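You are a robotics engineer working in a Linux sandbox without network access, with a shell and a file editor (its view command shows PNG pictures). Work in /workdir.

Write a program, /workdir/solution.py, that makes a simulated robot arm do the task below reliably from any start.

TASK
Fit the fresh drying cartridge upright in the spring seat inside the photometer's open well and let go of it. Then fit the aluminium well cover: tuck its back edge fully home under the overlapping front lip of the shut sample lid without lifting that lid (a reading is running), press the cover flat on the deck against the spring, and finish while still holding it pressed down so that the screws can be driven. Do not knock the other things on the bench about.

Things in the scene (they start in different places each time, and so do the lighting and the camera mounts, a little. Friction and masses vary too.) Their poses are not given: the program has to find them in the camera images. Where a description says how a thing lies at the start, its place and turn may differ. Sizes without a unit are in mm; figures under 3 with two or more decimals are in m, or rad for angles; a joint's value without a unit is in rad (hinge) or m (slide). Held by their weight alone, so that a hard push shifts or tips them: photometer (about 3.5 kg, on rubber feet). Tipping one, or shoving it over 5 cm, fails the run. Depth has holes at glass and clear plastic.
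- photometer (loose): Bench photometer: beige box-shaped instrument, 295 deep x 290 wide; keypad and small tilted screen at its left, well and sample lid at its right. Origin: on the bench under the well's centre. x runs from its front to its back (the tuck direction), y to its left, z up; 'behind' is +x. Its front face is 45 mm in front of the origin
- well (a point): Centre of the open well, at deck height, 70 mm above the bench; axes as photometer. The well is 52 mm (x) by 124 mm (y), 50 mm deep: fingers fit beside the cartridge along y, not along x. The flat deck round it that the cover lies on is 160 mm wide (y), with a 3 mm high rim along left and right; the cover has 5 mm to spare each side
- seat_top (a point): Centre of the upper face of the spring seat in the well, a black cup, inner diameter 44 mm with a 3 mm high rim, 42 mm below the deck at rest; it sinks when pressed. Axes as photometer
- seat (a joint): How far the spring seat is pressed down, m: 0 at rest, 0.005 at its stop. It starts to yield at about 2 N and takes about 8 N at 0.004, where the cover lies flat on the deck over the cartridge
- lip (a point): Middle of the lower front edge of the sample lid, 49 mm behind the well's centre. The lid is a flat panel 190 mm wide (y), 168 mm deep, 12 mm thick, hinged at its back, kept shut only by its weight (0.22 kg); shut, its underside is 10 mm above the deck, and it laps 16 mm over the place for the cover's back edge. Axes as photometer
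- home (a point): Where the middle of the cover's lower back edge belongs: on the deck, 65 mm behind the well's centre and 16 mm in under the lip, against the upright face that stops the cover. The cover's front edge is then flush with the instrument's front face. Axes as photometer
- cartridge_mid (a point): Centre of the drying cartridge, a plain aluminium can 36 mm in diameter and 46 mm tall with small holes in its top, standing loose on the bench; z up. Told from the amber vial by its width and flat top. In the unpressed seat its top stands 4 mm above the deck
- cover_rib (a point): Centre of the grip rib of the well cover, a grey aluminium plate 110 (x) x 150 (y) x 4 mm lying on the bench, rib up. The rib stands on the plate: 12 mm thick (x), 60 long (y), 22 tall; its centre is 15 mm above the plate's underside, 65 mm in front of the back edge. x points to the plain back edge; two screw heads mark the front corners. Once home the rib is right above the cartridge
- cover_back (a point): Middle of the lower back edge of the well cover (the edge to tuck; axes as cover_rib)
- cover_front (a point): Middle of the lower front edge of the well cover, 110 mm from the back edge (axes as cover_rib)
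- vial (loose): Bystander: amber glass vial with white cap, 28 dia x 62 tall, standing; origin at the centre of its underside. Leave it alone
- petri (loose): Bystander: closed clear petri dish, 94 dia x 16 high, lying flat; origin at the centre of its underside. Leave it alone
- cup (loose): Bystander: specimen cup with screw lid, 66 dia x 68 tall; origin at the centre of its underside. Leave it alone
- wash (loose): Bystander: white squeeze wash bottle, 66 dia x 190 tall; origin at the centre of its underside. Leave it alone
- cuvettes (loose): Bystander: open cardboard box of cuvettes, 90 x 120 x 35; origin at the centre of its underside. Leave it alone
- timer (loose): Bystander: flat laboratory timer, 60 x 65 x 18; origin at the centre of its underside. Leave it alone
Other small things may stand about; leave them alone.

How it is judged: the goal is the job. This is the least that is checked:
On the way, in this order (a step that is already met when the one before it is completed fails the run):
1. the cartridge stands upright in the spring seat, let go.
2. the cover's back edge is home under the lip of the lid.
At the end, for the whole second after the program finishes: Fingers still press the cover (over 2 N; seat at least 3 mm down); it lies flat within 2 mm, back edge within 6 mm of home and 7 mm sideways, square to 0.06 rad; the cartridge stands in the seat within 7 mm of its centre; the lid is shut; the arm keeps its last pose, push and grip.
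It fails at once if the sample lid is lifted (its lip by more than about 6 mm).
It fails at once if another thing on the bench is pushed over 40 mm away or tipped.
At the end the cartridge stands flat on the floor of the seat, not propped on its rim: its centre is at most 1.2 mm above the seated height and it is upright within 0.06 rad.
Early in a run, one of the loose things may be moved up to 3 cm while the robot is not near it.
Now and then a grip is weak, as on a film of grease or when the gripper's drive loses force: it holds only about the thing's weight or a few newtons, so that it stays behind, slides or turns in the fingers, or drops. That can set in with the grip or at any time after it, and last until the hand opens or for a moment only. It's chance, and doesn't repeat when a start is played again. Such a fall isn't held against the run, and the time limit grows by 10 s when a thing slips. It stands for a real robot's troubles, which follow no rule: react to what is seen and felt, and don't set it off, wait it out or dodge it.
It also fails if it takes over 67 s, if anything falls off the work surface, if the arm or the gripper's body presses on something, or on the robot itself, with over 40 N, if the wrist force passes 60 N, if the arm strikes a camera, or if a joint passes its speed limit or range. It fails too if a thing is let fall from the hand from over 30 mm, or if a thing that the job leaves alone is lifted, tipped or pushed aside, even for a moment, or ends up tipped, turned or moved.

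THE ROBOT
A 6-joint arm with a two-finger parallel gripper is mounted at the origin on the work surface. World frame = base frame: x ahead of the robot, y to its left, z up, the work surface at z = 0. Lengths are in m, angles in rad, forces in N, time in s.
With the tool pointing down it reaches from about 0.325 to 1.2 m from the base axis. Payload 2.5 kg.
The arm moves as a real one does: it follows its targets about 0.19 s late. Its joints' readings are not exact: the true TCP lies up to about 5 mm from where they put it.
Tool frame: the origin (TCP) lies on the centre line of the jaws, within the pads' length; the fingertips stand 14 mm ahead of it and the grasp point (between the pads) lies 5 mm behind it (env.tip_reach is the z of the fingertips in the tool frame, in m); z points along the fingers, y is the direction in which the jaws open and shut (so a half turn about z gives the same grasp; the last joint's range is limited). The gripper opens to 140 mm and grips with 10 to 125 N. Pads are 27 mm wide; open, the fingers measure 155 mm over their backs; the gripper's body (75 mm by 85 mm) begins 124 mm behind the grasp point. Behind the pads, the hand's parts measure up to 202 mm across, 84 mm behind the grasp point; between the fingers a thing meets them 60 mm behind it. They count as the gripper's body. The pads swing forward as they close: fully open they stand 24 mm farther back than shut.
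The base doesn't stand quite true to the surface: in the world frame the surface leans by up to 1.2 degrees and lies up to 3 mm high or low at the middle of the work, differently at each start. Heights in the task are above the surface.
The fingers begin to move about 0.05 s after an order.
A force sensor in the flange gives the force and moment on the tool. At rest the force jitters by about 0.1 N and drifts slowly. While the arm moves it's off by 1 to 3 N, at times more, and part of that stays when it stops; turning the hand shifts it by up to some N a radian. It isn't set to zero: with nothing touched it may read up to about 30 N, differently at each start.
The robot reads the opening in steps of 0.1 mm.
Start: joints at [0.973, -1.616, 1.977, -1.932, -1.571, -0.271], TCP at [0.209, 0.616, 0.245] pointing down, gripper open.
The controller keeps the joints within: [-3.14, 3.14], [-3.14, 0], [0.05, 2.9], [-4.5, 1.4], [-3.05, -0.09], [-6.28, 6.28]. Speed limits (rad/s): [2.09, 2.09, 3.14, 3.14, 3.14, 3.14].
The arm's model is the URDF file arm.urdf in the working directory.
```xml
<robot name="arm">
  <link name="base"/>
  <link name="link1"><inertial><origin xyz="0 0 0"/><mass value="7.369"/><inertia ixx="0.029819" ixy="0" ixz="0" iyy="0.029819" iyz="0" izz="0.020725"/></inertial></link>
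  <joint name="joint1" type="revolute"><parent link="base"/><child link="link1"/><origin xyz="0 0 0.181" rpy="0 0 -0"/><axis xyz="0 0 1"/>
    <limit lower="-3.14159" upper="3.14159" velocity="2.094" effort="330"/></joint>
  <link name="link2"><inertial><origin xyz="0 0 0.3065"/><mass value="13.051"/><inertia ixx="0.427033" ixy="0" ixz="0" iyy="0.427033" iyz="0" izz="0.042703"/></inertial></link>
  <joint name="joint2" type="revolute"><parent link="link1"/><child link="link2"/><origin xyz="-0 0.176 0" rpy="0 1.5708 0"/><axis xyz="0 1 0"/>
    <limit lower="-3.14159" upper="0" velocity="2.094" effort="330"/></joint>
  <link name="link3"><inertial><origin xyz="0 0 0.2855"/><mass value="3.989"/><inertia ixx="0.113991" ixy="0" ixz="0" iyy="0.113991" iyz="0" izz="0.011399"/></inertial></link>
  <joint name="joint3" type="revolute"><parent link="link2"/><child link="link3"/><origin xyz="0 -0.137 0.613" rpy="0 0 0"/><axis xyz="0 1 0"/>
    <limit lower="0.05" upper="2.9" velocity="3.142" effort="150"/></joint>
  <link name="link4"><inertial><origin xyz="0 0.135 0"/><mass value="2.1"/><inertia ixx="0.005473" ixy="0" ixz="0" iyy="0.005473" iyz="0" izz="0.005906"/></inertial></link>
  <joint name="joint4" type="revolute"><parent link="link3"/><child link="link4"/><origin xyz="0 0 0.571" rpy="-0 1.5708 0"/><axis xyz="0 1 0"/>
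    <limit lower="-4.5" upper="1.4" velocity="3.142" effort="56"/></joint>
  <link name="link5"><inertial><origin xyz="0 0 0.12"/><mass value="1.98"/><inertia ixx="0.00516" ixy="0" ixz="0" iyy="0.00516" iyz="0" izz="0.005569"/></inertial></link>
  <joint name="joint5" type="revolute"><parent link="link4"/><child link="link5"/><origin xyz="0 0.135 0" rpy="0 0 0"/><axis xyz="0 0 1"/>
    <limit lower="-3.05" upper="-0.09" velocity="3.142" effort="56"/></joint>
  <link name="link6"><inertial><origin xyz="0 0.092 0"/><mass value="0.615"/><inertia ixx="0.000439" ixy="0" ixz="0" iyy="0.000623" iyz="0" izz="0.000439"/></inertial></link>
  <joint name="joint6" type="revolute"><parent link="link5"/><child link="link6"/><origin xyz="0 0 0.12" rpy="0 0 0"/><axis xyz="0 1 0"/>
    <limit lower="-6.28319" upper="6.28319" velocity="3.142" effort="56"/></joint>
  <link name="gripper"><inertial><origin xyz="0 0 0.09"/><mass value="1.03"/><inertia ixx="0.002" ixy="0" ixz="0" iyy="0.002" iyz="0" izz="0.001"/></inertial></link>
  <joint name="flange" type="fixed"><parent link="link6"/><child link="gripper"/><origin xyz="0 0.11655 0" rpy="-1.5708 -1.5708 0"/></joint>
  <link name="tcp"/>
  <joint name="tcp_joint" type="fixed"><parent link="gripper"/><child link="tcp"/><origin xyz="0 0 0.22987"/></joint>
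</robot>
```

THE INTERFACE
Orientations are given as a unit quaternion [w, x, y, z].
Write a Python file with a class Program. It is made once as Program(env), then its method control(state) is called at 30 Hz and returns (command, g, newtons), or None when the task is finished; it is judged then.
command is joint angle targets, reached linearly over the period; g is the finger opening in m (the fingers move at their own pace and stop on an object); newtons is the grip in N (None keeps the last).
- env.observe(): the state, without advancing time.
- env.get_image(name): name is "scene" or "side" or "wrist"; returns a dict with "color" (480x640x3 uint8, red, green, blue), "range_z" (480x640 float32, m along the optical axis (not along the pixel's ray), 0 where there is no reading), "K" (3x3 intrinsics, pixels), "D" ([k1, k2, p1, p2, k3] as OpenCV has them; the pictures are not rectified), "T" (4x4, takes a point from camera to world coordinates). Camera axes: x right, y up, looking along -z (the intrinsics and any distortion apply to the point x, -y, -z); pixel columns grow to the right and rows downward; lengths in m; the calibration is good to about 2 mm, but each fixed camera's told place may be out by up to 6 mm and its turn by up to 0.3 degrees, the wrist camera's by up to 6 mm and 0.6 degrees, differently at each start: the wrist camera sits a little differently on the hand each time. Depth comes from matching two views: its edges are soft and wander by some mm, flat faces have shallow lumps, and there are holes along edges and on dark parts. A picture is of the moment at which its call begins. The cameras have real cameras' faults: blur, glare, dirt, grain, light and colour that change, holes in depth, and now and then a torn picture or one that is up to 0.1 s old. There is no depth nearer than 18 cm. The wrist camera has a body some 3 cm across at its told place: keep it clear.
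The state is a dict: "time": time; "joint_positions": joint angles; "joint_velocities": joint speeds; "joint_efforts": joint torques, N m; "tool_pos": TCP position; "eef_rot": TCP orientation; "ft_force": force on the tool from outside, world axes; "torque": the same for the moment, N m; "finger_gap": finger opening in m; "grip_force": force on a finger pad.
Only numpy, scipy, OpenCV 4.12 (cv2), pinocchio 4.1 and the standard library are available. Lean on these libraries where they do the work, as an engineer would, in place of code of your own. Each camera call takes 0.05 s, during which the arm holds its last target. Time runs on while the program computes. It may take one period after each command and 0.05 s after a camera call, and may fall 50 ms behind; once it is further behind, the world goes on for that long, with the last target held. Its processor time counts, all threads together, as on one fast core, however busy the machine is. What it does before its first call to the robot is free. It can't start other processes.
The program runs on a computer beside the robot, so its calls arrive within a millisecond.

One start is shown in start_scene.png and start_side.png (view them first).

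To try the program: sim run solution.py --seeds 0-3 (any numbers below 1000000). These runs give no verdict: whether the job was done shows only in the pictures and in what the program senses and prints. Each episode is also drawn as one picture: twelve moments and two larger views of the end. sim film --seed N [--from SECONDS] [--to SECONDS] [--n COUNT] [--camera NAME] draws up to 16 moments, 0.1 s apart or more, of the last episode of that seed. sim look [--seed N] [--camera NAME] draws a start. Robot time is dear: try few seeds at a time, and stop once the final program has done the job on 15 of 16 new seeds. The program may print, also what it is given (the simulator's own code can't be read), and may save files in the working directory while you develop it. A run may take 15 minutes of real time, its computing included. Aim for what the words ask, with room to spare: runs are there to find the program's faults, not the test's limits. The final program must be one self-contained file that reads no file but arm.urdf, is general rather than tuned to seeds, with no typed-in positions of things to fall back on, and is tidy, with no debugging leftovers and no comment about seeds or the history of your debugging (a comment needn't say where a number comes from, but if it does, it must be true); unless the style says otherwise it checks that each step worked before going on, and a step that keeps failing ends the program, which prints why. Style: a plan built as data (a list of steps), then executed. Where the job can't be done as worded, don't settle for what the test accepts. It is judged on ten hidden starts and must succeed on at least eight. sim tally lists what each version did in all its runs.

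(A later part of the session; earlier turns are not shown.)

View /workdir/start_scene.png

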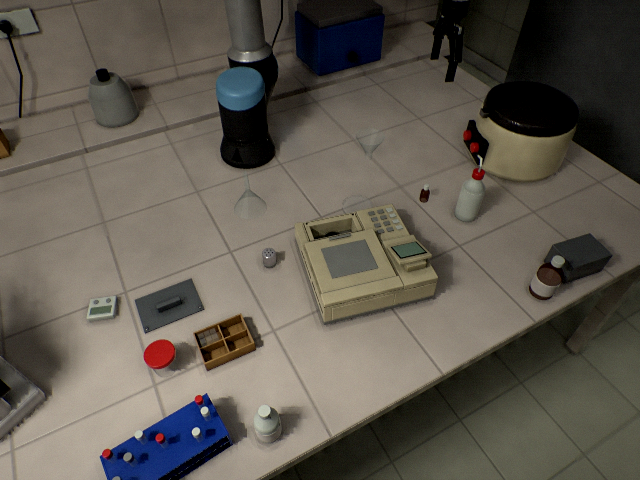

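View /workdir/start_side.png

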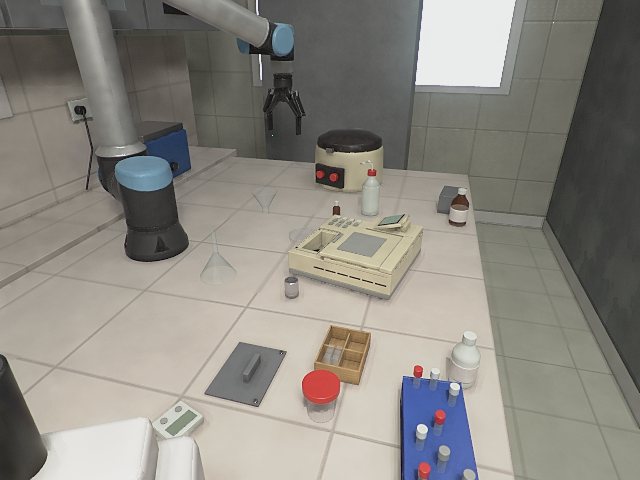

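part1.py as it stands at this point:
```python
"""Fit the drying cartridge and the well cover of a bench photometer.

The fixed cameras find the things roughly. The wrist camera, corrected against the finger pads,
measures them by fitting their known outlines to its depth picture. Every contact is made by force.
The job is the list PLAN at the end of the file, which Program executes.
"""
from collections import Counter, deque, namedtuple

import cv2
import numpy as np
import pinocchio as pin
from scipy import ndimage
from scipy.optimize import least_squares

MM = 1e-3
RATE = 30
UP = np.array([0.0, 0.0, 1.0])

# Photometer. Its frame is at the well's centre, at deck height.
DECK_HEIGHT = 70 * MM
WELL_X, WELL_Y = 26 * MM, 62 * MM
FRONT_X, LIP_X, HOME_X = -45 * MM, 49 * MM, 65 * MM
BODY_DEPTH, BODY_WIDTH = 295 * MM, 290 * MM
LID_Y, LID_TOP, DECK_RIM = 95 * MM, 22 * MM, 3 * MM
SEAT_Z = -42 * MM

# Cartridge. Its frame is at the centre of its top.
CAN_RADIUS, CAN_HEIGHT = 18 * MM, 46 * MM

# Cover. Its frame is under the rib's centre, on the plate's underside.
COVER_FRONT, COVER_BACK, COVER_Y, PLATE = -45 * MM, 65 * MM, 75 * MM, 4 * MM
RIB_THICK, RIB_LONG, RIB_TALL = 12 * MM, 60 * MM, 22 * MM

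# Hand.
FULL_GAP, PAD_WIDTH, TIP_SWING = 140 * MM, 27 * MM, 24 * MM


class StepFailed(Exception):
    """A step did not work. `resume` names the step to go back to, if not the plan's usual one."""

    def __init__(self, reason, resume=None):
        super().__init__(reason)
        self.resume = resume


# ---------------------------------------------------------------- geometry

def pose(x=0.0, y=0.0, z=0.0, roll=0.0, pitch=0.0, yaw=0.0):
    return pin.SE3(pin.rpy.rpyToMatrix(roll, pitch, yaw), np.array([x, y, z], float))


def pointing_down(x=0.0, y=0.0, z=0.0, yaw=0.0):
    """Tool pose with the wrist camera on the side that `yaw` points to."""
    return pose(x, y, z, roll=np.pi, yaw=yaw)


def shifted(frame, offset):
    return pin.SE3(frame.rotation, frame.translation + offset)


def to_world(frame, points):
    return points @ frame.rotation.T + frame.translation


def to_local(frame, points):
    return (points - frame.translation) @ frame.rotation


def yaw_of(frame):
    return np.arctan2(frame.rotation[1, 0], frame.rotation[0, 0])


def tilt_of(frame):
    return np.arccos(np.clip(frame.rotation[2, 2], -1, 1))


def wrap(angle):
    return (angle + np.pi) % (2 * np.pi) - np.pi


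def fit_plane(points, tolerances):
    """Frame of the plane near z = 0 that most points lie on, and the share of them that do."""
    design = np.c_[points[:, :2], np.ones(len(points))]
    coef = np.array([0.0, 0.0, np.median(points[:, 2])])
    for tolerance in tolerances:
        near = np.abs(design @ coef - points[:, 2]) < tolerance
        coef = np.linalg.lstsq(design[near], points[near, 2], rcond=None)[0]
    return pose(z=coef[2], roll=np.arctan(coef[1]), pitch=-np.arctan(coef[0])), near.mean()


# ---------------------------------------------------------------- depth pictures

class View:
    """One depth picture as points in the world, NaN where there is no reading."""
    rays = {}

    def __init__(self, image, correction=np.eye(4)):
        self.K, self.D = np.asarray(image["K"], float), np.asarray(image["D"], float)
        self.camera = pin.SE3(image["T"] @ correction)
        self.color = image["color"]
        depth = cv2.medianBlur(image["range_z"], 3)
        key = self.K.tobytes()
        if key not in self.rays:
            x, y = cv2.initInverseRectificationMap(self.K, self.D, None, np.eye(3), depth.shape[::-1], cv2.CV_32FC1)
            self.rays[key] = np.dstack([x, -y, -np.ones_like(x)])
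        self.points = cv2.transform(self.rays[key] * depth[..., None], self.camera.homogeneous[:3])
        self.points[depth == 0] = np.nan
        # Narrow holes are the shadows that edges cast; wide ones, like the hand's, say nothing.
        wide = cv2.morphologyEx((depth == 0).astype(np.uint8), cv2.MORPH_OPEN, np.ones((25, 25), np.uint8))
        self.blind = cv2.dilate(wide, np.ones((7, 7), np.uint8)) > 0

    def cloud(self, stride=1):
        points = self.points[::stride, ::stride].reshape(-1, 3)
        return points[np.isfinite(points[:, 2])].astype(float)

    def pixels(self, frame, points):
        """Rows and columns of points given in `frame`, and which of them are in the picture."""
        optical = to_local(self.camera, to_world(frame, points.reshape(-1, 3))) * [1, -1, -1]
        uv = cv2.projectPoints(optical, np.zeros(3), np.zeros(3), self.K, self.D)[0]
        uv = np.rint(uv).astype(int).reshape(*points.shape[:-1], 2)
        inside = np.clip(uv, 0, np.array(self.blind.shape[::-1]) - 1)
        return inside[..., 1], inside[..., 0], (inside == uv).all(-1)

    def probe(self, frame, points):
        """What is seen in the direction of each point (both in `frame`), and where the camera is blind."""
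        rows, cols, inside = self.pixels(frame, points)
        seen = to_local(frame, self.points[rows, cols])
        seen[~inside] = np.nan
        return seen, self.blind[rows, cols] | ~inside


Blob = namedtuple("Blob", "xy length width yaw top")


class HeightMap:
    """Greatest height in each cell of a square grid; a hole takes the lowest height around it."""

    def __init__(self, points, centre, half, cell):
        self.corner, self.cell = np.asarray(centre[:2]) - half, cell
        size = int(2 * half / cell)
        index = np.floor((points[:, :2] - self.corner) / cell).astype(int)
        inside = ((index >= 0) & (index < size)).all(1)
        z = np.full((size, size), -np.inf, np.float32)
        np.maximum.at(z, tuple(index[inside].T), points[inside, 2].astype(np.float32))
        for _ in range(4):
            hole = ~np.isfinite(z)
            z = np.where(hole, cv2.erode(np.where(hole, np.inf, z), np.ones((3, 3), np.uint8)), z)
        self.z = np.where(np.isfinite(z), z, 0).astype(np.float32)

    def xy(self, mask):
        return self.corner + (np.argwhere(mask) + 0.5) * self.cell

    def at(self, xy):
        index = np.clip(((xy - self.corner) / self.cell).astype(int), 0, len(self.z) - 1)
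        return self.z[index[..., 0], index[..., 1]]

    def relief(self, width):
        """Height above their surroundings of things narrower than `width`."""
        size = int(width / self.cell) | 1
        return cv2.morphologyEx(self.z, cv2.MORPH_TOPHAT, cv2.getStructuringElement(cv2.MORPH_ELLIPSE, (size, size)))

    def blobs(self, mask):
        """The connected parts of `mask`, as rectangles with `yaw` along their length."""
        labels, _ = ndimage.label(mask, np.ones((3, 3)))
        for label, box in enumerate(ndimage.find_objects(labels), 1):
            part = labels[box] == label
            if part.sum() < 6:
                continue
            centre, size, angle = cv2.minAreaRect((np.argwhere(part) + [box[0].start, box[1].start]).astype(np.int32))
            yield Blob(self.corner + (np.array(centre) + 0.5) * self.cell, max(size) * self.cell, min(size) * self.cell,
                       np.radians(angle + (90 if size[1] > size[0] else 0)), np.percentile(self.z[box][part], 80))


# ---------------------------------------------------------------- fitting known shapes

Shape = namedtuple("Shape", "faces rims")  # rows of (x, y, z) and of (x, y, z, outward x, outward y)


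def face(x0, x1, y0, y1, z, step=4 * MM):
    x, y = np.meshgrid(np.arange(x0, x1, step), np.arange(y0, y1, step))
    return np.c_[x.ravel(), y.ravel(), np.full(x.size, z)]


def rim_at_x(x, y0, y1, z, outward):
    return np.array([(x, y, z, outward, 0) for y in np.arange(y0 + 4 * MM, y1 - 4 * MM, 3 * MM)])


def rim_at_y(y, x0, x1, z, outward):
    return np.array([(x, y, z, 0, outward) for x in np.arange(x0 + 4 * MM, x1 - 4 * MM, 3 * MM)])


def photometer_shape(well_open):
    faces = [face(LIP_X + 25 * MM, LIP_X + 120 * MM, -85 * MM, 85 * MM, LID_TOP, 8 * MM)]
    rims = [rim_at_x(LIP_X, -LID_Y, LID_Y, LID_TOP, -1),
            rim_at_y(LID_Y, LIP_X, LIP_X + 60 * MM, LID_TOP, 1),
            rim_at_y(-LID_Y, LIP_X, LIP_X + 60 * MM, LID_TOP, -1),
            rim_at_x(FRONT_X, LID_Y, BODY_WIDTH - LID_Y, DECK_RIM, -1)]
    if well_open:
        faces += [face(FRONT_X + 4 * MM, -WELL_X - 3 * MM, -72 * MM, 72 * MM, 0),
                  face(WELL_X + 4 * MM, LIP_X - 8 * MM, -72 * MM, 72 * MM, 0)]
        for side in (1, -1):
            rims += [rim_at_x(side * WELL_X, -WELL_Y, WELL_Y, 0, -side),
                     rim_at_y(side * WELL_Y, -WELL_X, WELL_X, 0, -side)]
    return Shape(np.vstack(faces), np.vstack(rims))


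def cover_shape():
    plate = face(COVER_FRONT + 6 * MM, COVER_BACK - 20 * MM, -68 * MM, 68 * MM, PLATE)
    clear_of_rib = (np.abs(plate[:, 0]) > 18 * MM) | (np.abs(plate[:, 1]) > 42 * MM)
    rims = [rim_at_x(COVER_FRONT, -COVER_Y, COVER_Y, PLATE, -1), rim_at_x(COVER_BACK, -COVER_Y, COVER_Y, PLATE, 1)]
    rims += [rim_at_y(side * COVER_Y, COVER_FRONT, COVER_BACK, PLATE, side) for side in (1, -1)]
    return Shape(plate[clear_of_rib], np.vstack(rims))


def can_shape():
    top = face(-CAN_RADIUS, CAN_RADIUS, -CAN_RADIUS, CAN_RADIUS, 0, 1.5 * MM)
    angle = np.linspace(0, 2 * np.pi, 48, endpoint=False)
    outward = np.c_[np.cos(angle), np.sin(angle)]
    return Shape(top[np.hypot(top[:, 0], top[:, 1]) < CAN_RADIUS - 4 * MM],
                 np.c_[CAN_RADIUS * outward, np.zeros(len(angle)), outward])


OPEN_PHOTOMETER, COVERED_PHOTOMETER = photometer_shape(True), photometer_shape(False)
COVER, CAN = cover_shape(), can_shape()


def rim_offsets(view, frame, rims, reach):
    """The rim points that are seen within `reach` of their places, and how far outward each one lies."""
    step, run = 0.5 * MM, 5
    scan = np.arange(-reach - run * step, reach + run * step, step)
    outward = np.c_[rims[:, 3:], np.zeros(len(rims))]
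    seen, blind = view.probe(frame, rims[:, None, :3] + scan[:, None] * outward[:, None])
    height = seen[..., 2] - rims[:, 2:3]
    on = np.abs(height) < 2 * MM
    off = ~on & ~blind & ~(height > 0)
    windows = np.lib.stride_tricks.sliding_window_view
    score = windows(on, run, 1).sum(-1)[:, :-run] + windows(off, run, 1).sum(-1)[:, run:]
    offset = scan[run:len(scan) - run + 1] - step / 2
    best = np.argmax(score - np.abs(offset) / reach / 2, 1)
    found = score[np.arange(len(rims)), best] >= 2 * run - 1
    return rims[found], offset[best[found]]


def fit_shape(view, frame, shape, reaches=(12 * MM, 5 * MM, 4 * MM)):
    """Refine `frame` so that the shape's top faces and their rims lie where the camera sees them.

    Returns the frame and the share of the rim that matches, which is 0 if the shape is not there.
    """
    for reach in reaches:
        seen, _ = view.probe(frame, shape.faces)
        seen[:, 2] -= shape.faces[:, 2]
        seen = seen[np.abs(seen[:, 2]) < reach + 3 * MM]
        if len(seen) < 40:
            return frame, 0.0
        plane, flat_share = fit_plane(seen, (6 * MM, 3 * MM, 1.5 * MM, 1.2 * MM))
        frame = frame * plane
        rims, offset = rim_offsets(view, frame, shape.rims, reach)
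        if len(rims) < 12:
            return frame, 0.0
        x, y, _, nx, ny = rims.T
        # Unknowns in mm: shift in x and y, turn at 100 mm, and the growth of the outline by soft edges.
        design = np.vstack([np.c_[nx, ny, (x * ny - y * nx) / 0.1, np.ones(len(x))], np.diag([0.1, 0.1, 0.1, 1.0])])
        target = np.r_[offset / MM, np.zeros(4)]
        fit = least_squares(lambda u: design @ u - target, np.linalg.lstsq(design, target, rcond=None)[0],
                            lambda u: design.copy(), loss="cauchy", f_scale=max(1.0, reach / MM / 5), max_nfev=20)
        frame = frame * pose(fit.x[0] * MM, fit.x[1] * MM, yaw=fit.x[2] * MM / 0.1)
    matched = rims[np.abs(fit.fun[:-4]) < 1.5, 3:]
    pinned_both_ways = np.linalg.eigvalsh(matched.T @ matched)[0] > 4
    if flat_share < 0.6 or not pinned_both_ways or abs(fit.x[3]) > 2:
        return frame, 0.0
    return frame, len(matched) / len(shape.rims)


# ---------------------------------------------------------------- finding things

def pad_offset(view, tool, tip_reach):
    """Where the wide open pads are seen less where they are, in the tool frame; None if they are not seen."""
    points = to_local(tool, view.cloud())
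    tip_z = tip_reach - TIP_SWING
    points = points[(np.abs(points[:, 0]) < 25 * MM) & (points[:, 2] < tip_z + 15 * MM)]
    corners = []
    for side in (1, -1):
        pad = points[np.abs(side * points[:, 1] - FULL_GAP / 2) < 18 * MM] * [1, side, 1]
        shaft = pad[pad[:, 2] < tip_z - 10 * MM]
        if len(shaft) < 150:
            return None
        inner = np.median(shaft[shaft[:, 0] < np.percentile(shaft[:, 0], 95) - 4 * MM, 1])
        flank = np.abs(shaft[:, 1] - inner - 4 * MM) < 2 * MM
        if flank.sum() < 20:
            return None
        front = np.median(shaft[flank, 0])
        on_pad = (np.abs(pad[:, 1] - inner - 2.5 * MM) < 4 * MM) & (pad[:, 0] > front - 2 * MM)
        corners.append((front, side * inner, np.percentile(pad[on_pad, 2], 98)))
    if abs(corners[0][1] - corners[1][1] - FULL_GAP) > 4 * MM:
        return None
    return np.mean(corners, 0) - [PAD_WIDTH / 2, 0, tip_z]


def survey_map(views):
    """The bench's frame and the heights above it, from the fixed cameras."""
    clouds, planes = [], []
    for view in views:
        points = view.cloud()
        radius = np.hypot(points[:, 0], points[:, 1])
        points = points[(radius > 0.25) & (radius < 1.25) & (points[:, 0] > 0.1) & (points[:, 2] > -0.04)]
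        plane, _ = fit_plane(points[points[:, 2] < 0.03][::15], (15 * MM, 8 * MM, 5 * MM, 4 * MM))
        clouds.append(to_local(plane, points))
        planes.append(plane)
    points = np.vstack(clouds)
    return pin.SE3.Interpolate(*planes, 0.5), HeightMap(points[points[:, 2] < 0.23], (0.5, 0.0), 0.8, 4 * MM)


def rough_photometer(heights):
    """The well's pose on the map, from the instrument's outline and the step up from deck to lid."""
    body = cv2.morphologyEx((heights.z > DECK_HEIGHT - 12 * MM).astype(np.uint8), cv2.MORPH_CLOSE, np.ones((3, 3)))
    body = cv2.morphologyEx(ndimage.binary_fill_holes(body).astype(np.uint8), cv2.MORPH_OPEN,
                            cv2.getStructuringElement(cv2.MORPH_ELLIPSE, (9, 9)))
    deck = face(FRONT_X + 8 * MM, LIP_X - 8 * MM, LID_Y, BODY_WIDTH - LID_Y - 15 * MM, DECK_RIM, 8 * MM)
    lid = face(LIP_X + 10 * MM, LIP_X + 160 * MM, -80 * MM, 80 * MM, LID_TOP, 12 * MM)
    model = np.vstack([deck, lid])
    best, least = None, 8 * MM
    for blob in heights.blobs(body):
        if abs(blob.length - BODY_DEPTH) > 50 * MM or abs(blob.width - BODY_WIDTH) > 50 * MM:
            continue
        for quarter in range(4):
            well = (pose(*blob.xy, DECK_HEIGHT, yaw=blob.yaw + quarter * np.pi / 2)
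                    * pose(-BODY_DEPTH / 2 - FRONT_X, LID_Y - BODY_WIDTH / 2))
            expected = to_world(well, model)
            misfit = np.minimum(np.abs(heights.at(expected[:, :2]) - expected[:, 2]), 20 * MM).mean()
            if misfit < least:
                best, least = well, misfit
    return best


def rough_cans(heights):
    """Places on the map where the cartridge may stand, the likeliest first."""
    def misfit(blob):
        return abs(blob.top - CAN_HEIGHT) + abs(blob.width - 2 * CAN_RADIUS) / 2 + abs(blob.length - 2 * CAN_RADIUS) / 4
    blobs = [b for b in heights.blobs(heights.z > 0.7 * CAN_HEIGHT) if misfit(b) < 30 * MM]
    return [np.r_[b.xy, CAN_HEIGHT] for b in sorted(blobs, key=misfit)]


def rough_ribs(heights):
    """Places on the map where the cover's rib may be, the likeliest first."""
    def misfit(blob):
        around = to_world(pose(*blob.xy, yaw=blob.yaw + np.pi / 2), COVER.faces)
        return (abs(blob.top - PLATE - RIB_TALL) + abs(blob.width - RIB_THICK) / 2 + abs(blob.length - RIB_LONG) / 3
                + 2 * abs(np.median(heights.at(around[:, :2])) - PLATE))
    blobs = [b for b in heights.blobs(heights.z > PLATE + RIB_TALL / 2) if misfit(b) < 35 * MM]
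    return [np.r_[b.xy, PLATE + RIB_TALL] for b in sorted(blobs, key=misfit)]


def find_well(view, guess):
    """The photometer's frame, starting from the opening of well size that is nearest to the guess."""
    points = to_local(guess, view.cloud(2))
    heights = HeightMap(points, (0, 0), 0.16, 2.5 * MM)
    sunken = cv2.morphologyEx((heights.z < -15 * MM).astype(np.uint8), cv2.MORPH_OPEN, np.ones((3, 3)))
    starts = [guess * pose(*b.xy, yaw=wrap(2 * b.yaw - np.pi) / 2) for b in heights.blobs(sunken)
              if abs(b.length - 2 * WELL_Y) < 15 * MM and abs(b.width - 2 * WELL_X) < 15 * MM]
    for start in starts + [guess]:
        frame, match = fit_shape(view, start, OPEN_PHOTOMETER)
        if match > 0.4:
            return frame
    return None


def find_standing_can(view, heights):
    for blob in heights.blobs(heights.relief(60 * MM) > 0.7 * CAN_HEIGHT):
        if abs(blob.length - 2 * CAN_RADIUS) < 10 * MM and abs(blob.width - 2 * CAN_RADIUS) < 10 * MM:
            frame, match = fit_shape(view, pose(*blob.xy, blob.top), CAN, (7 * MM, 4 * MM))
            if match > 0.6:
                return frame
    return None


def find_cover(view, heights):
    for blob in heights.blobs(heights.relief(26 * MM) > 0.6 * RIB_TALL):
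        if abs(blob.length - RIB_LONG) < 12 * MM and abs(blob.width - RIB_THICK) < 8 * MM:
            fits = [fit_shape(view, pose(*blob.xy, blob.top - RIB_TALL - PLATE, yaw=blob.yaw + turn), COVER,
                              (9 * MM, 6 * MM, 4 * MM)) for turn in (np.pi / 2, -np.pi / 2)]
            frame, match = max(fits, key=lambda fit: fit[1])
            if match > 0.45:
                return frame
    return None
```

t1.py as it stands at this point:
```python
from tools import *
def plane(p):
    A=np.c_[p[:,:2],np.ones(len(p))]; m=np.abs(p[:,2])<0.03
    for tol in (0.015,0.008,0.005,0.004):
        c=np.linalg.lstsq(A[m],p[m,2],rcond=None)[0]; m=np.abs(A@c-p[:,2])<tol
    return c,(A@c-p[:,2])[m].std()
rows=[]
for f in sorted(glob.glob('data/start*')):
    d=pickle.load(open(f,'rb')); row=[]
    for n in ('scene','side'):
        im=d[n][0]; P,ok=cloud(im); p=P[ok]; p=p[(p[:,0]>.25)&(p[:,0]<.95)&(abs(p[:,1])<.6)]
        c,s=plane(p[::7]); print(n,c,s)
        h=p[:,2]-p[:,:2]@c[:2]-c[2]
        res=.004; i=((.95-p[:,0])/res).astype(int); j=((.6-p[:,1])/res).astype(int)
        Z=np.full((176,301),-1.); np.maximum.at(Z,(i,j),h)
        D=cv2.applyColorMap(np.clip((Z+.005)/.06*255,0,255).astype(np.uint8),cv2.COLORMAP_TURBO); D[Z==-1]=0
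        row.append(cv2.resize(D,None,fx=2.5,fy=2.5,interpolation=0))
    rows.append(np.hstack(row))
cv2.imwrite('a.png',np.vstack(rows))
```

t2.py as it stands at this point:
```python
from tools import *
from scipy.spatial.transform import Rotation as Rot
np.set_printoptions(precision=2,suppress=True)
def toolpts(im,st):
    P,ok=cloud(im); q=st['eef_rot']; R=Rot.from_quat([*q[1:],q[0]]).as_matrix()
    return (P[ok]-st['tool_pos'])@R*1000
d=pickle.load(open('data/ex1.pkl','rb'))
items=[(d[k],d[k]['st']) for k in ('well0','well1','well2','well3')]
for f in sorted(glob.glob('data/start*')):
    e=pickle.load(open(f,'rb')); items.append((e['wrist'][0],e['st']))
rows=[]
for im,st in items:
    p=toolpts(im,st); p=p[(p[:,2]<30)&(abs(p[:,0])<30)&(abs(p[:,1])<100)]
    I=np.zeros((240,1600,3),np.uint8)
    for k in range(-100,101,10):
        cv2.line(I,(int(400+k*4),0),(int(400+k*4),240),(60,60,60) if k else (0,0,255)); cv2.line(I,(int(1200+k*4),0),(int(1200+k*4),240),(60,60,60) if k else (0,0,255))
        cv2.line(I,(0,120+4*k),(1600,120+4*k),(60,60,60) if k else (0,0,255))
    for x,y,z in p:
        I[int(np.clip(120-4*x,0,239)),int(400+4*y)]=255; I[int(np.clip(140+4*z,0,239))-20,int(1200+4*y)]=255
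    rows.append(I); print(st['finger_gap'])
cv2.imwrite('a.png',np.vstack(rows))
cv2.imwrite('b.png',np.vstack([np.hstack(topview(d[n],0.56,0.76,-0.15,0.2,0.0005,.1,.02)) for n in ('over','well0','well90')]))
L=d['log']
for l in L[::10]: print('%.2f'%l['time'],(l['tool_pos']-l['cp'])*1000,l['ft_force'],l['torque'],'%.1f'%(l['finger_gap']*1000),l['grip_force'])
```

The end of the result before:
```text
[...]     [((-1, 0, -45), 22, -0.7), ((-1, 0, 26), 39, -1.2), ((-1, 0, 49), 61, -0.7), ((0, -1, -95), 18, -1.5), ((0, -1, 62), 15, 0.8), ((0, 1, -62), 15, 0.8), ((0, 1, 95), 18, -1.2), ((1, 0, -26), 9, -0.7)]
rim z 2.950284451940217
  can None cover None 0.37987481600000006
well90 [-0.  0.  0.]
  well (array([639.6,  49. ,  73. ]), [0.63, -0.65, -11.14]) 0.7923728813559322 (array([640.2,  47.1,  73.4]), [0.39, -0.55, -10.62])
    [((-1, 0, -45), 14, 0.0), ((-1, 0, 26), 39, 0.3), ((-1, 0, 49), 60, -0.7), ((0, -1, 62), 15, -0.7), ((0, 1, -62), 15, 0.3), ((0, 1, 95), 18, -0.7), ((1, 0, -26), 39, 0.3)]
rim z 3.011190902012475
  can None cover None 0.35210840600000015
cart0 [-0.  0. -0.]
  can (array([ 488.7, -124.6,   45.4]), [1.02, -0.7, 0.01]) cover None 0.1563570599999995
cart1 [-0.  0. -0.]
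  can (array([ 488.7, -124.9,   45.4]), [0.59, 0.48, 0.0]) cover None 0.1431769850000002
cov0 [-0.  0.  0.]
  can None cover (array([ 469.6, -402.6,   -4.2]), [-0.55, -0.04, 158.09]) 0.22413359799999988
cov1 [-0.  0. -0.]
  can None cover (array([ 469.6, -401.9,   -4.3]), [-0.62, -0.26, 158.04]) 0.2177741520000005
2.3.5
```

```bash
cd /workdir; python3 - <<'E'
s=open('part1.py').read()
s=s.replace("""                + 2 * abs(np.median(heights.at(around[:, :2])) - PLATE))""","""                + 4 * np.abs(heights.at(around[:, :2]) - PLATE).mean())""")
s=s.replace("if misfit(b) < 35 * MM]\n    return [np.r_[b.xy, PLATE + RIB_TALL]","if misfit(b) < 40 * MM]\n    return [np.r_[b.xy, PLATE + RIB_TALL]")
open('part1.py','w').write(s)
s=s.replace("return [np.r_[b.xy, PLATE + RIB_TALL]","return [np.r_[b.xy,b.length,b.width,b.top,misfit(b)]").replace("return [np.r_[b.xy, CAN_HEIGHT]","return [np.r_[b.xy,b.length,b.width,b.top,misfit(b)]")
open('part1d.py','w').write(s)
E
cat > t4.py <<'E'
from part1d import *
import pickle,glob,time,cProfile,pstats
cv2.setNumThreads(1)
np.set_printoptions(precision=1,suppress=True)
def main():
  for i,f in enumerate(sorted(glob.glob('data/start*'))):
    e=pickle.load(open(f,'rb'))
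    for k in (0,1):
        b,h=survey_map([View(e[n][k]) for n in ('scene','side')])
        w=rough_photometer(h)
        print('can',np.array(rough_cans(h))[:2]*1000,'\nrib',np.array(rough_ribs(h))[:2]*1000)
    if i==0: W=b*w
  d=pickle.load(open('data/ex1.pkl','rb'))
  for _ in range(8):
    v=View(d['well0']); find_well(v,W)
    v=View(d['cov0']); h=HeightMap(v.cloud(2),d['cov0']['st']['tool_pos'],.2,.002); find_cover(v,h)
t=time.process_time();cProfile.run('main()','p');print(time.process_time()-t); pstats.Stats('p').sort_stats('cumtime').print_stats(25)
E
python3 t4.py
```

```text
can [[ 483.  -121.    43.    39.2   46.4    3.7]
 [ 493.   383.    25.5   17.    50.7   16.8]] 
rib [[ 466.3 -400.    72.    34.3   25.2   24. ]]
can [[ 484.9 -120.8   46.1   35.7   46.5    3.2]
 [ 492.6  392.4   30.2   16.4   49.1   14.3]] 
rib [[ 467.2 -395.6   73.3   28.6   26.5   20.8]]
can [[ 549.7  424.5   55.5   35.5   44.4    6.7]
 [ 452.  -150.    34.    21.5   54.8   16.5]] 
rib [[ 548.2 -276.9   70.4   29.6   23.9   21.6]
 [ 428.9  -97.4   16.6    6.7   26.    32.2]]
can [[548.4 424.2  52.1  33.2  46.2   5.6]
 [543.  -29.   19.8   5.7  43.6  21.6]] 
rib [[ 550.8 -274.2   67.7   32.2   23.8   24.1]
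 [ 642.7 -405.7   31.2   11.9   22.5   31. ]]
can [[554.8 293.6  41.1  28.6  45.    6. ]
 [413.  -89.   34.2  30.4  53.6  10.8]] 
rib [[ 476.8 -314.2   65.5   26.6   22.3   19.1]]
can [[560.  292.   36.   36.   41.    5. ]
 [416.  -86.   28.   24.   51.4  13.4]] 
rib [[ 477.7 -316.7   67.    28.8   22.    20.4]]
can [[433.3 399.2  65.9  38.4  47.3  10. ]
 [442.  -66.   28.3  17.   56.1  21.6]] 
rib [[ 434.4 -325.3   68.4   21.8   23.6   16. ]]
can [[440.  392.   52.   36.   47.8   5.8]
 [442.  -64.   36.   16.   49.5  13.5]] 
rib [[ 433.7 -324.5   70.9   19.3   24.1   16.6]
 [  82.  -550.    22.6   22.6   26.4   34.5]]
3.989527273
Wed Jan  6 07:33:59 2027    p

         201039 function calls (200784 primitive calls) in 1.583 seconds

   Ordered by: cumulative time
   List reduced from 464 to 25 due to restriction <25>

   ncalls  tottime  percall  cumtime  percall filename:lineno(function)
        1    0.000    0.000    1.583    1.583 {built-in method builtins.exec}
        1    0.001    0.001    1.583    1.583 <string>:1(<module>)
        1    0.008    0.008    1.582    1.582 /workdir/t4.py:5(main)
        8    0.157    0.020    0.533    0.067 /workdir/part1d.py:299(survey_map)
       24    0.008    0.000    0.384    0.016 /workdir/part1d.py:244(fit_shape)
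       32    0.092    0.003    0.327    0.010 /workdir/part1d.py:97(__init__)
       24    0.130    0.005    0.258    0.011 /workdir/part1d.py:138(__init__)
        8    0.001    0.000    0.248    0.031 /workdir/part1d.py:376(find_cover)
        8    0.001    0.000    0.216    0.027 /workdir/part1d.py:353(find_well)
       72    0.017    0.000    0.196    0.003 /workdir/part1d.py:227(rim_offsets)
        3    0.186    0.062    0.186    0.062 {initInverseRectificationMap}
      144    0.025    0.000    0.168    0.001 /workdir/part1d.py:124(probe)
      570    0.019    0.000    0.139    0.000 /workdir/part1d.py:162(blobs)
      144    0.008    0.000    0.134    0.001 /workdir/part1d.py:116(pixels)
       32    0.087    0.003    0.120    0.004 /workdir/part1d.py:112(cloud)
     9844    0.097    0.000    0.097    0.000 {method 'reduce' of 'numpy.ufunc' objects}
      144    0.094    0.001    0.094    0.001 {projectPoints}
       88    0.019    0.000    0.075    0.001 /workdir/part1d.py:81(fit_plane)
        8    0.001    0.000    0.068    0.008 /workdir/part1d.py:343(rough_ribs)
       24    0.068    0.003    0.068    0.003 {method 'at' of 'numpy.ufunc' objects}
        8    0.002    0.000    0.067    0.008 /workdir/part1d.py:313(rough_photometer)


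numpy/_core/_methods.py:134: RuntimeWarning: overflow encountered in reduce
  ret = umr_sum(arr, axis, dtype, out, keepdims, where=where)
```

```bash
cd /workdir; python3 - <<'E'
s=open('part1.py').read()
s=s.replace("""        for _ in range(4):
            hole = ~np.isfinite(z)
            z = np.where(hole, cv2.erode(np.where(hole, np.inf, z), np.ones((3, 3), np.uint8)), z)
        self.z = np.where(np.isfinite(z), z, 0).astype(np.float32)
""","""        unknown = 10.0
        z[~np.isfinite(z)] = unknown
        for _ in range(4):
            z = np.where(z == unknown, cv2.erode(z, np.ones((3, 3), np.uint8)), z)
        self.z = np.where(z == unknown, 0, z)
""")
s=s.replace("""    def xy(self, mask):
        return self.corner + (np.argwhere(mask) + 0.5) * self.cell
""","""    def above(self, height):
        mask = self.z > height
        return np.c_[self.corner + (np.argwhere(mask) + 0.5) * self.cell, self.z[mask]]
""")
s=s.replace("target = np.r_[offset / MM, np.zeros(4)]","target = np.r_[offset / MM, 0, 0, 0, -0.7]")
open('part1.py','w').write(s)
E
cat > part2.py <<'E'


# ---------------------------------------------------------------- the arm

def smooth(u):
    u = np.clip(u, 0, 1)
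    return u ** 3 * (10 - 15 * u + 6 * u * u)


def hand_boxes(gap):
    """The hand seen from below: (least x, greatest x, half width in y, z of the underside), tool frame."""
    return [(-14 * MM, 14 * MM, gap / 2 + 8 * MM, 14 * MM),
            (-20 * MM, 20 * MM, gap / 2 + 25 * MM, -25 * MM),
            (-20 * MM, 20 * MM, max(65 * MM, gap / 2 + 35 * MM), -50 * MM),
            (-45 * MM, 45 * MM, 50 * MM, -115 * MM),
            (45 * MM, 85 * MM, 30 * MM, -190 * MM)]


def lift_needed(tool, boxes, obstacles, margin):
    """How far the tool must rise for its boxes, widened by `margin`, to pass over the obstacle points."""
    x, y, z = to_local(tool, obstacles[np.abs(obstacles[:, :2] - tool.translation[:2]).max(1) < 0.2]).T
    return max((under - z[(x > x0 - margin) & (x < x1 + margin) & (np.abs(y) < half + margin)]).max(initial=-1.0)
               for x0, x1, half, under in boxes)


class Arm:
    """Cartesian motions. Each is a generator that yields once per control period."""
    TURN_SPEED = 1.1  # mean, rad/s
    JOINT_STEP = 0.85 * np.array([2.09, 2.09, 3.14, 3.14, 3.14, 3.14]) / RATE

    def __init__(self, env):
        self.model = pin.buildModelFromUrdf("arm.urdf")
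        self.data = self.model.createData()
        self.tcp = self.model.getFrameId("tcp")
        self.state = env.observe()
        self.joints = np.array(self.state["joint_positions"])
        self.target = self.tool
        self.gap, self.newtons = FULL_GAP, 40.0
        self.held_width = None
        self.forces = deque([self.state["ft_force"]], 6)

    def sense(self, state):
        self.state = state
        self.forces.append(state["ft_force"])

    @property
    def tool(self):
        return pin.SE3(pin.Quaternion(*self.state["eef_rot"]).normalized().matrix(), np.array(self.state["tool_pos"]))

    def force(self, samples=6):
        return np.mean(list(self.forces)[-samples:], 0)

    def tick(self):
        yield
        if self.held_width and self.state["finger_gap"] < self.held_width - 5 * MM:
            self.held_width = None
            raise StepFailed("the thing slipped out of the fingers")

    def pause(self, seconds):
        for _ in range(round(seconds * RATE)):
            yield from self.tick()

    def go(self, target):
        joints = self.joints.copy()
        for _ in range(20):
            pin.framesForwardKinematics(self.model, self.data, joints)
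            error = pin.log6(self.data.oMf[self.tcp].actInv(target)).vector
            if np.abs(error).max() < 1e-7:
                break
            joints += np.linalg.solve(pin.computeFrameJacobian(self.model, self.data, joints, self.tcp), error)
        else:
            raise StepFailed("the place is out of the arm's reach")
        if (joints < self.model.lowerPositionLimit + 0.05).any() or (joints > self.model.upperPositionLimit - 0.05).any():
            raise StepFailed("a joint would leave its range")
        start, self.target = self.joints, target
        periods = max(1, int(np.ceil(np.abs((joints - start) / self.JOINT_STEP).max())))
        for period in range(1, periods + 1):
            self.joints = start + (joints - start) * period / periods
            yield from self.tick()

    def settle(self):
        """Wait until the arm has stood at its target for longer than a picture can be old."""
        for _ in range(RATE // 2):
            error = self.tool.actInv(self.target)
            if np.linalg.norm(error.translation) < 0.6 * MM and np.linalg.norm(pin.log3(error.rotation)) < 0.003:
                break
            yield from self.tick()
        yield from self.pause(0.1)

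    def move(self, *goals, speed=0.3, bump=None):
        """Straight legs through the goals, with rounded corners. A force above `bump` stops the arm."""
        start = last = self.target
        legs, clock, last_joint = [], 0.0, self.joints[5]
        for goal in goals:
            shift, turn = goal.translation - last.translation, pin.log3(goal.rotation @ last.rotation.T)
            if abs(last_joint - turn[2]) > 5.0 and abs(turn[2]) > 0.5:
                turn *= 1 - 2 * np.pi / np.linalg.norm(turn)
            distance, angle = np.linalg.norm(shift), np.linalg.norm(turn)
            if distance > 0.1 * MM or angle > 1e-3:
                duration = max(distance / speed, angle / self.TURN_SPEED, np.sqrt(distance / speed * 1.4),
                               np.sqrt(angle), 0.25)
                begin = clock - 0.35 * min(duration, legs[-1][1], 0.85) if legs else 0.0
                legs.append((begin, duration, shift, turn))
                clock, last, last_joint = begin + duration, goal, last_joint - turn[2]
        free = self.force()
        for period in range(1, int(np.ceil(clock * RATE)) + 1):
            position, rotation = start.translation.copy(), start.rotation
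            for begin, duration, shift, turn in legs:
                share = smooth((period / RATE - begin) / duration)
                position, rotation = position + share * shift, pin.exp3(share * turn) @ rotation
            yield from self.go(pin.SE3(rotation, position))
            if bump and np.linalg.norm(self.force(2) - free) > bump:
                yield from self.go(self.tool)
                raise StepFailed("the hand bumped into something")

    def feel(self, direction, travel, newtons, speed, free=None):
        """Creep along `direction` until the push reaches `newtons`. Returns whether it did."""
        free = self.force() if free is None else free
        for _ in range(int(travel / speed * RATE)):
            if (free - self.force(2)) @ direction > newtons:
                return True
            yield from self.go(shifted(self.target, direction * speed / RATE))
        for _ in range(8):
            if (free - self.force(2)) @ direction > newtons:
                return True
            yield from self.tick()
        return False

    def fingers(self, gap, newtons=None):
        """Move the fingers and wait until they have stopped."""
        self.gap, self.newtons, self.held_width = gap, newtons or self.newtons, None
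        gaps = deque(maxlen=5)
        for _ in range(2 * RATE):
            yield from self.tick()
            gaps.append(self.state["finger_gap"])
            if len(gaps) == gaps.maxlen and np.ptp(gaps) < 0.25 * MM:
                break

    def grip(self, width, newtons):
        yield from self.fingers(0.0, newtons)
        if abs(self.state["finger_gap"] - width) > 4 * MM:
            raise StepFailed("the fingers closed to %.0f mm, not %.0f" % (self.state["finger_gap"] / MM, width / MM))
        self.held_width = width


# ---------------------------------------------------------------- the steps of the job

class Job:
    CAN_GAP, CAN_GRIP_DEPTH = 58 * MM, 26 * MM
    RIB_GAP = 36 * MM

    def __init__(self, env):
        self.env, self.arm = env, Arm(env)
        self.tip = env.tip_reach
        self.correction = np.eye(4)  # from the wrist camera's told pose to its true one
        self.bench = self.obstacles = self.well = self.can = self.cover = None
        self.grasp = None  # the tool's pose in the held thing's frame
        self.places = {}

    def picture(self):
        return View(self.env.get_image("wrist"), self.correction)

    def look(self, find, tries=3):
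        """What `find` makes of a wrist picture taken at rest; None if it finds nothing in several."""
        yield from self.arm.settle()
        for _ in range(tries):
            found = find(self.picture())
            yield from self.arm.tick()
            if found is not None:
                return found
        return None

    def look_around(self, find):
        """Look for a thing on a height map of what lies below the hand; returns its world frame."""
        def on_map(view):
            points = view.cloud(2)
            points = points[to_local(self.arm.tool, points)[:, 2] > self.tip + 10 * MM]
            self.nearby = points
            return find(view, HeightMap(points, self.arm.tool.translation, 0.2, 2 * MM))
        return (yield from self.look(on_map))

    def level(self, point, yaw):
        """Frame at a world point, level with the bench."""
        return pin.SE3((self.bench * pose(yaw=yaw)).rotation, np.array(point))

    def travel(self, goal, load=(), speed=0.3):
        """Go to `goal`, or as near above it as is safe, passing over all that stands in the way."""
        start = self.arm.target
        boxes = hand_boxes(self.arm.gap if self.arm.held_width is None else self.arm.held_width) + list(load)
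        top = max(start.translation[2], goal.translation[2])
        rises = []
        for share in np.linspace(0, 1, 15):
            way = self.level(start.translation + share * (goal.translation - start.translation),
                             yaw_of(start) + share * wrap(yaw_of(goal) - yaw_of(start))) * pointing_down()
            rises.append(way.translation[2] + lift_needed(way, boxes, self.obstacles, 30 * MM) + 15 * MM)
        top = max(top, *rises)
        end = max(goal.translation[2], rises[-1])
        yield from self.arm.move(shifted(start, UP * (top - start.translation[2])),
                                 shifted(goal, UP * (top - goal.translation[2])),
                                 shifted(goal, UP * (end - goal.translation[2])), speed=speed, bump=25)

    # ---- getting ready

    def calibrate(self):
        offsets = []
        for _ in range(6):
            image = self.env.get_image("wrist")
            offset = pad_offset(View(image), self.arm.tool, self.tip)
            if offset is not None and np.abs(offset).max() < 12 * MM:
                offsets.append(offset)
            if len(offsets) == 3:
                mount = self.arm.tool.actInv(pin.SE3(image["T"]))
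                self.correction = mount.actInv(pose(*-np.median(offsets, 0)) * mount).homogeneous
                return
            yield from self.arm.tick()
        raise StepFailed("the wrist camera does not see the finger pads")

    def survey(self):
        self.bench, heights = survey_map([View(self.env.get_image(name)) for name in ("scene", "side")])
        yield from self.arm.tick()
        well = rough_photometer(heights)
        self.places = {"cartridge": rough_cans(heights)[:3], "cover": rough_ribs(heights)[:3]}
        missing = [name for name, places in self.places.items() if not places] + ["photometer"] * (well is None)
        if missing:
            raise StepFailed("the fixed cameras do not show the " + " or the ".join(missing))
        self.places = {name: list(to_world(self.bench, np.array(places))) for name, places in self.places.items()}
        self.well = self.bench * well
        self.obstacles = to_world(self.bench, heights.above(CAN_HEIGHT + 10 * MM))

    # ---- the cartridge

    def roomiest_yaw(self, top, obstacles):
        """The grasp on the cartridge that leaves the hand most room, near the one the well needs."""
        boxes = hand_boxes(self.CAN_GAP)
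        yaws = yaw_of(self.well) + np.radians([0, 20, -20, 40, -40, 60, -60, 80, -80, 100, -100])
        for margin in np.array([40, 30, 20, 12, 6]) * MM:
            for yaw in yaws:
                tool = self.level(top, yaw) * pointing_down(z=self.tip - self.CAN_GRIP_DEPTH)
                if lift_needed(tool, boxes, obstacles, margin) < -3 * MM:
                    return yaw
        return None

    def find_cartridge(self):
        self.arm.gap = self.CAN_GAP
        for place in self.places["cartridge"]:
            yaw = self.roomiest_yaw(place, self.obstacles)
            yaw = yaw_of(self.well) if yaw is None else yaw
            yield from self.travel(self.level(place, yaw) * pointing_down(-35 * MM, z=70 * MM))
            self.can = yield from self.look_around(find_standing_can)
            if self.can is not None:
                return
        raise StepFailed("the cartridge is not to be seen")

    def pick_cartridge(self):
        top = self.can.translation
        near = self.nearby[np.linalg.norm(self.nearby[:, :2] - top[:2], axis=1) > CAN_RADIUS + 25 * MM]
        near = near[near[:, 2] > top[2] - self.CAN_GRIP_DEPTH - 5 * MM]
        yaw = self.roomiest_yaw(top, np.vstack([self.obstacles, near[::3]]))
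        if yaw is None:
            raise StepFailed("there is no room for the hand round the cartridge")
        self.can = self.level(top, yaw)
        self.grasp = pointing_down(z=self.tip - self.CAN_GRIP_DEPTH)
        grasp = self.can * self.grasp
        yield from self.arm.move(shifted(grasp, UP * (self.CAN_GRIP_DEPTH + 25 * MM)), grasp, speed=0.15, bump=12)
        yield from self.arm.settle()
        yield from self.arm.grip(2 * CAN_RADIUS, 50)

    def carry_cartridge(self):
        load = [(-CAN_RADIUS, CAN_RADIUS, CAN_RADIUS, self.tip + CAN_HEIGHT - self.CAN_GRIP_DEPTH)]
        yield from self.travel(self.well * pose(-30 * MM, z=CAN_HEIGHT + 40 * MM) * self.grasp, load, speed=0.2)
        well = yield from self.look(lambda view: find_well(view, self.well))
        if well is None:
            raise StepFailed("the well is not to be seen")
        self.well = well

    def seat_cartridge(self):
        up = self.well.rotation[:, 2]
        seated = self.well * pose(z=SEAT_Z + CAN_HEIGHT) * self.grasp
        yield from self.arm.move(shifted(seated, up * (-SEAT_Z + 30 * MM)), shifted(seated, up * 7 * MM), speed=0.1, bump=10)
        yield from self.arm.settle()
        self.picture()
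        if not (yield from self.arm.feel(-up, 14 * MM, 3.0, 8 * MM)):
            raise StepFailed("the cartridge did not meet the seat")
        print("seat at", (self.arm.tool.translation - seated.translation) @ up / MM)
        yield from self.arm.move(shifted(self.arm.tool, up * 0.5 * MM))
        yield from self.arm.fingers(self.CAN_GAP)

    def check_cartridge(self):
        up = self.well.rotation[:, 2]
        yield from self.arm.move(shifted(self.arm.target, up * 50 * MM), self.well * pointing_down(-45 * MM, z=70 * MM), speed=0.2)

        def can_in_well(view):
            well = find_well(view, self.well)
            if well is None:
                return None
            can, match = fit_shape(view, well * pose(z=SEAT_Z + CAN_HEIGHT), CAN, (8 * MM, 4 * MM))
            return (well, can) if match > 0.5 else None
        found = yield from self.look(can_in_well)
        if found is None:
            raise StepFailed("the cartridge is not in the well")
        self.well, self.can = found
        can = self.well.actInv(self.can)
        print("can in well", can.translation / MM, tilt_of(can))

    # ---- the cover

    def find_cover(self):
        self.arm.gap = self.RIB_GAP
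        for place in self.places["cover"]:
            yield from self.travel(self.level(place, yaw_of(self.arm.target)) * pointing_down(-60 * MM, z=130 * MM))
            self.cover = yield from self.look_around(find_cover)
            if self.cover is not None:
                return
        raise StepFailed("the cover is not to be seen")

    def measure(self, frame, shape, least):
        def find(view):
            fitted, match = fit_shape(view, frame, shape)
            print("  match", match)
            return fitted if match > least else None
        return (yield from self.look(find))

    def pick_cover(self):
        self.grasp = pointing_down(z=PLATE + self.tip, yaw=np.pi / 2)
        yield from self.arm.move(self.cover * pose(y=-25 * MM, z=65 * MM) * self.grasp)
        self.cover = yield from self.measure(self.cover, COVER, 0.3)
        if self.cover is None:
            raise StepFailed("the cover is not where it was")
        up = self.cover.rotation[:, 2]
        grasp = self.cover * self.grasp
        self.arm.gap = RIB_THICK + 12 * MM
        yield from self.arm.move(shifted(grasp, up * 40 * MM), shifted(grasp, up * 4 * MM), speed=0.12, bump=12)
        yield from self.arm.settle()
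        if not (yield from self.arm.feel(-up, 9 * MM, 2.5, 6 * MM)):
            raise StepFailed("the fingertips did not meet the plate")
        print("plate at", (self.arm.tool.translation - grasp.translation) @ up / MM)
        yield from self.arm.move(shifted(self.arm.tool, up * 0.4 * MM))
        yield from self.arm.grip(RIB_THICK, 80)
        self.grasp = self.cover.actInv(self.arm.tool)

    def cover_at(self, back_x, back_z, tilt):
        """Tool pose that puts the cover's back edge at (x, z) on the photometer, its front raised by `tilt`."""
        return self.well * pose(back_x, 0, back_z, pitch=tilt) * pose(-COVER_BACK) * self.grasp

    def measure_both(self):
        """The photometer's frame and the held cover's, from one picture."""
        def find(view):
            well, well_match = fit_shape(view, self.well, COVERED_PHOTOMETER, (6 * MM, 4 * MM))
            cover, cover_match = fit_shape(view, self.arm.tool * self.grasp.inverse(), COVER)
            print("  both", well_match, cover_match, self.well.actInv(well).translation / MM, pin.rpy.matrixToRpy(self.well.actInv(well).rotation))
            d = self.grasp * self.arm.tool.actInv(cover)
            print("   in hand", d.translation / MM, pin.rpy.matrixToRpy(d.rotation))
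            return (well, cover) if well_match > 0.3 and cover_match > 0.2 else None
        found = yield from self.look(find)
        if found is None:
            raise StepFailed("the cover and the lid's lip are not both to be seen")
        self.well, self.cover = found
        self.grasp = self.cover.actInv(self.arm.tool)

    def carry_cover(self):
        load = [(-COVER_Y, COVER_Y, COVER_BACK, self.tip + PLATE)]
        yield from self.travel(self.cover_at(30 * MM, 40 * MM, 0), load, speed=0.2)
        yield from self.measure_both()

    def tuck_cover(self):
        steep, shallow, skim = np.radians(12), np.radians(6), 1.5 * MM
        yield from self.arm.move(self.cover_at(38 * MM, 8 * MM, steep), speed=0.1, bump=10)
        yield from self.measure_both()
        yield from self.arm.move(self.cover_at(41 * MM, skim, steep), self.cover_at(HOME_X - 4 * MM, skim, shallow),
                                 speed=0.03, bump=7)
        yield from self.arm.settle()
        self.free = self.arm.force()
        back = self.well.rotation[:, 0]
        if not (yield from self.arm.feel(back, 8 * MM, 3.0, 5 * MM)):
            raise StepFailed("the back edge did not meet the stop")
        edge = self.well.actInv(self.arm.tool * self.grasp.inverse() * pose(COVER_BACK)).translation
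        print("stop at", edge / MM)
        self.home_x = edge[0]

    def press_cover(self):
        yield from self.arm.move(self.cover_at(self.home_x, 1.5 * MM, np.radians(6)))
        yield from self.arm.move(self.cover_at(self.home_x, 1.5 * MM, 0), speed=0.01, bump=25)
        down = -self.well.rotation[:, 2]
        if not (yield from self.arm.feel(down, 5 * MM, 15, 2 * MM, self.free)):
            raise StepFailed("the cover did not meet the deck")
        yield from self.measure_both()
        cover = self.well.actInv(self.cover)
        print("final", cover.translation / MM, pin.rpy.matrixToRpy(cover.rotation), self.arm.force() - self.free)


# ---------------------------------------------------------------- the plan

Step = namedtuple("Step", "name action resume")  # after a failure the plan goes back to the step `resume`

PLAN = [
    Step("calibrate the wrist camera", Job.calibrate, "calibrate the wrist camera"),
    Step("survey the bench", Job.survey, "survey the bench"),
    Step("find the cartridge", Job.find_cartridge, None),
    Step("pick up the cartridge", Job.pick_cartridge, None),
    Step("carry the cartridge to the well", Job.carry_cartridge, None),
    Step("seat the cartridge", Job.seat_cartridge, None),
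    Step("check the cartridge", Job.check_cartridge, None),
    Step("find the cover", Job.find_cover, None),
    Step("pick up the cover", Job.pick_cover, None),
    Step("carry the cover to the well", Job.carry_cover, None),
    Step("tuck the cover", Job.tuck_cover, None),
    Step("press the cover", Job.press_cover, None),
]
MAX_FAILURES = 4


class Program:
    def __init__(self, env):
        cv2.setNumThreads(1)
        self.job = Job(env)
        self.periods = self.execute(PLAN)

    def execute(self, plan):
        names = [step.name for step in plan]
        failures, index = Counter(), 0
        while index < len(plan):
            step = plan[index]
            print("%5.1f s  %s" % (self.job.arm.state["time"], step.name))
            try:
                yield from step.action(self.job)
                index += 1
            except StepFailed as failure:
                failures[step.name] += 1
                print("         failed: %s" % failure)
                if failures[step.name] == MAX_FAILURES or not (failure.resume or step.resume):
                    print("Giving up: could not %s, because %s." % (step.name, failure))
                    return
                index = names.index(failure.resume or step.resume)
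        print("Done: the cover is home and held down.")

    def control(self, state):
        arm = self.job.arm
        arm.sense(state)
        try:
            next(self.periods)
        except StopIteration:
            return None
        return arm.joints, arm.gap, arm.newtons
E
cat > devtail.py <<'E'


import pickle as _pk, time as _tm, os as _os
np.set_printoptions(precision=3, suppress=True)
class _Env:
    def __init__(s, env): s.e=env; s.tip_reach=env.tip_reach; s.images=[]; s.st=None
    def observe(s): s.st=s.e.observe(); return s.st
    def get_image(s, n):
        im=s.e.get_image(n); s.images.append(dict(im,name=n,st=s.st)); return im
_P=Program
class Program(_P):
    def __init__(s, env):
        s.e=_Env(env); s.log=[]; super().__init__(s.e)
    def control(s, st):
        s.e.st=st
        try: r=super().control(st)
        except Exception:
            import traceback; print(traceback.format_exc()); r=None
        a=s.job.arm
        s.log.append(dict(st,target=a.target.homogeneous,cg=a.gap,held=a.held_width))
        if r is None:
            n='data/run_%s_%04d.pkl'%(_tm.strftime('%H%M%S'),int(abs(s.log[0]['ft_force'][0])*1e6)%10000)
            print('t_end %.1f'%st['time'],n)
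            j=s.job
            _pk.dump(dict(images=s.e.images,log=s.log,corr=j.correction,well=None if j.well is None else j.well.homogeneous),open(n,'wb'))
        return r
E
cat part1.py part2.py devtail.py > dev.py; time sim run dev.py --seeds 0
```

```text
seed 0: ran (30.14 s, 0.17 s of it while the program computed)
  peaks (forces smoothed over 0.04 s; joint_speed as a share of its limit): {'wrist_N': 25.23, 'joint_speed': 0.57}
  printed:
      0.0 s  calibrate the wrist camera
      0.2 s  survey the bench
      0.5 s  find the cartridge
      2.9 s  pick up the cartridge
      4.7 s  carry the cartridge to the well
      7.2 s  seat the cartridge
    seat at 0.02080177726952833
     10.7 s  check the cartridge
    can in well [0.391 2.164 3.903] 0.00921880138562945
     12.3 s  find the cover
     14.6 s  pick up the cover
      match 0.6829268292682927
    plate at 0.1284722642026145
     18.5 s  carry the cover to the well
      both 0.0 0.4024390243902439 [-3.962  0.691 -0.655] [-0.015  0.002  0.007]
       in hand [-0.5    0.302 -0.347] [-0.001  0.002  0.   ]
      both 0.5859375 0.39634146341463417 [-1.729 -1.117 -1.068] [-0.013 -0.002  0.004]
       in hand [-0.414  0.425 -0.372] [-0.     0.005  0.003]
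     22.0 s  tuck the cover
      both 0.53125 0.4024390243902439 [-0.073 -0.473  0.142] [ 0.006 -0.     0.   ]
       in hand [ 0.353  0.077 -0.035] [-0.    -0.    -0.001]
    stop at [66.237 -0.014  1.271]
     25.9 s  press the cover
      both 0.3671875 0.23780487804878048 [ 1.151 -0.929  0.852] [-0.006  0.009  0.005]
       in hand [-0.805  0.748  0.069] [-0.007  0.014 -0.008]
    final [-0.21   1.773 -0.361] [-0.001  0.004 -0.013] [-9.934  0.577 24.247]
    Done: the cover is home and held down.
    t_end 28.8 data/run_073649_6775.pkl
seed 0 drawn, picture: /workdir/pics/film_6_0.png
1 run

real	1m1.050s
user	0m0.031s
sys	0m0.011s
```

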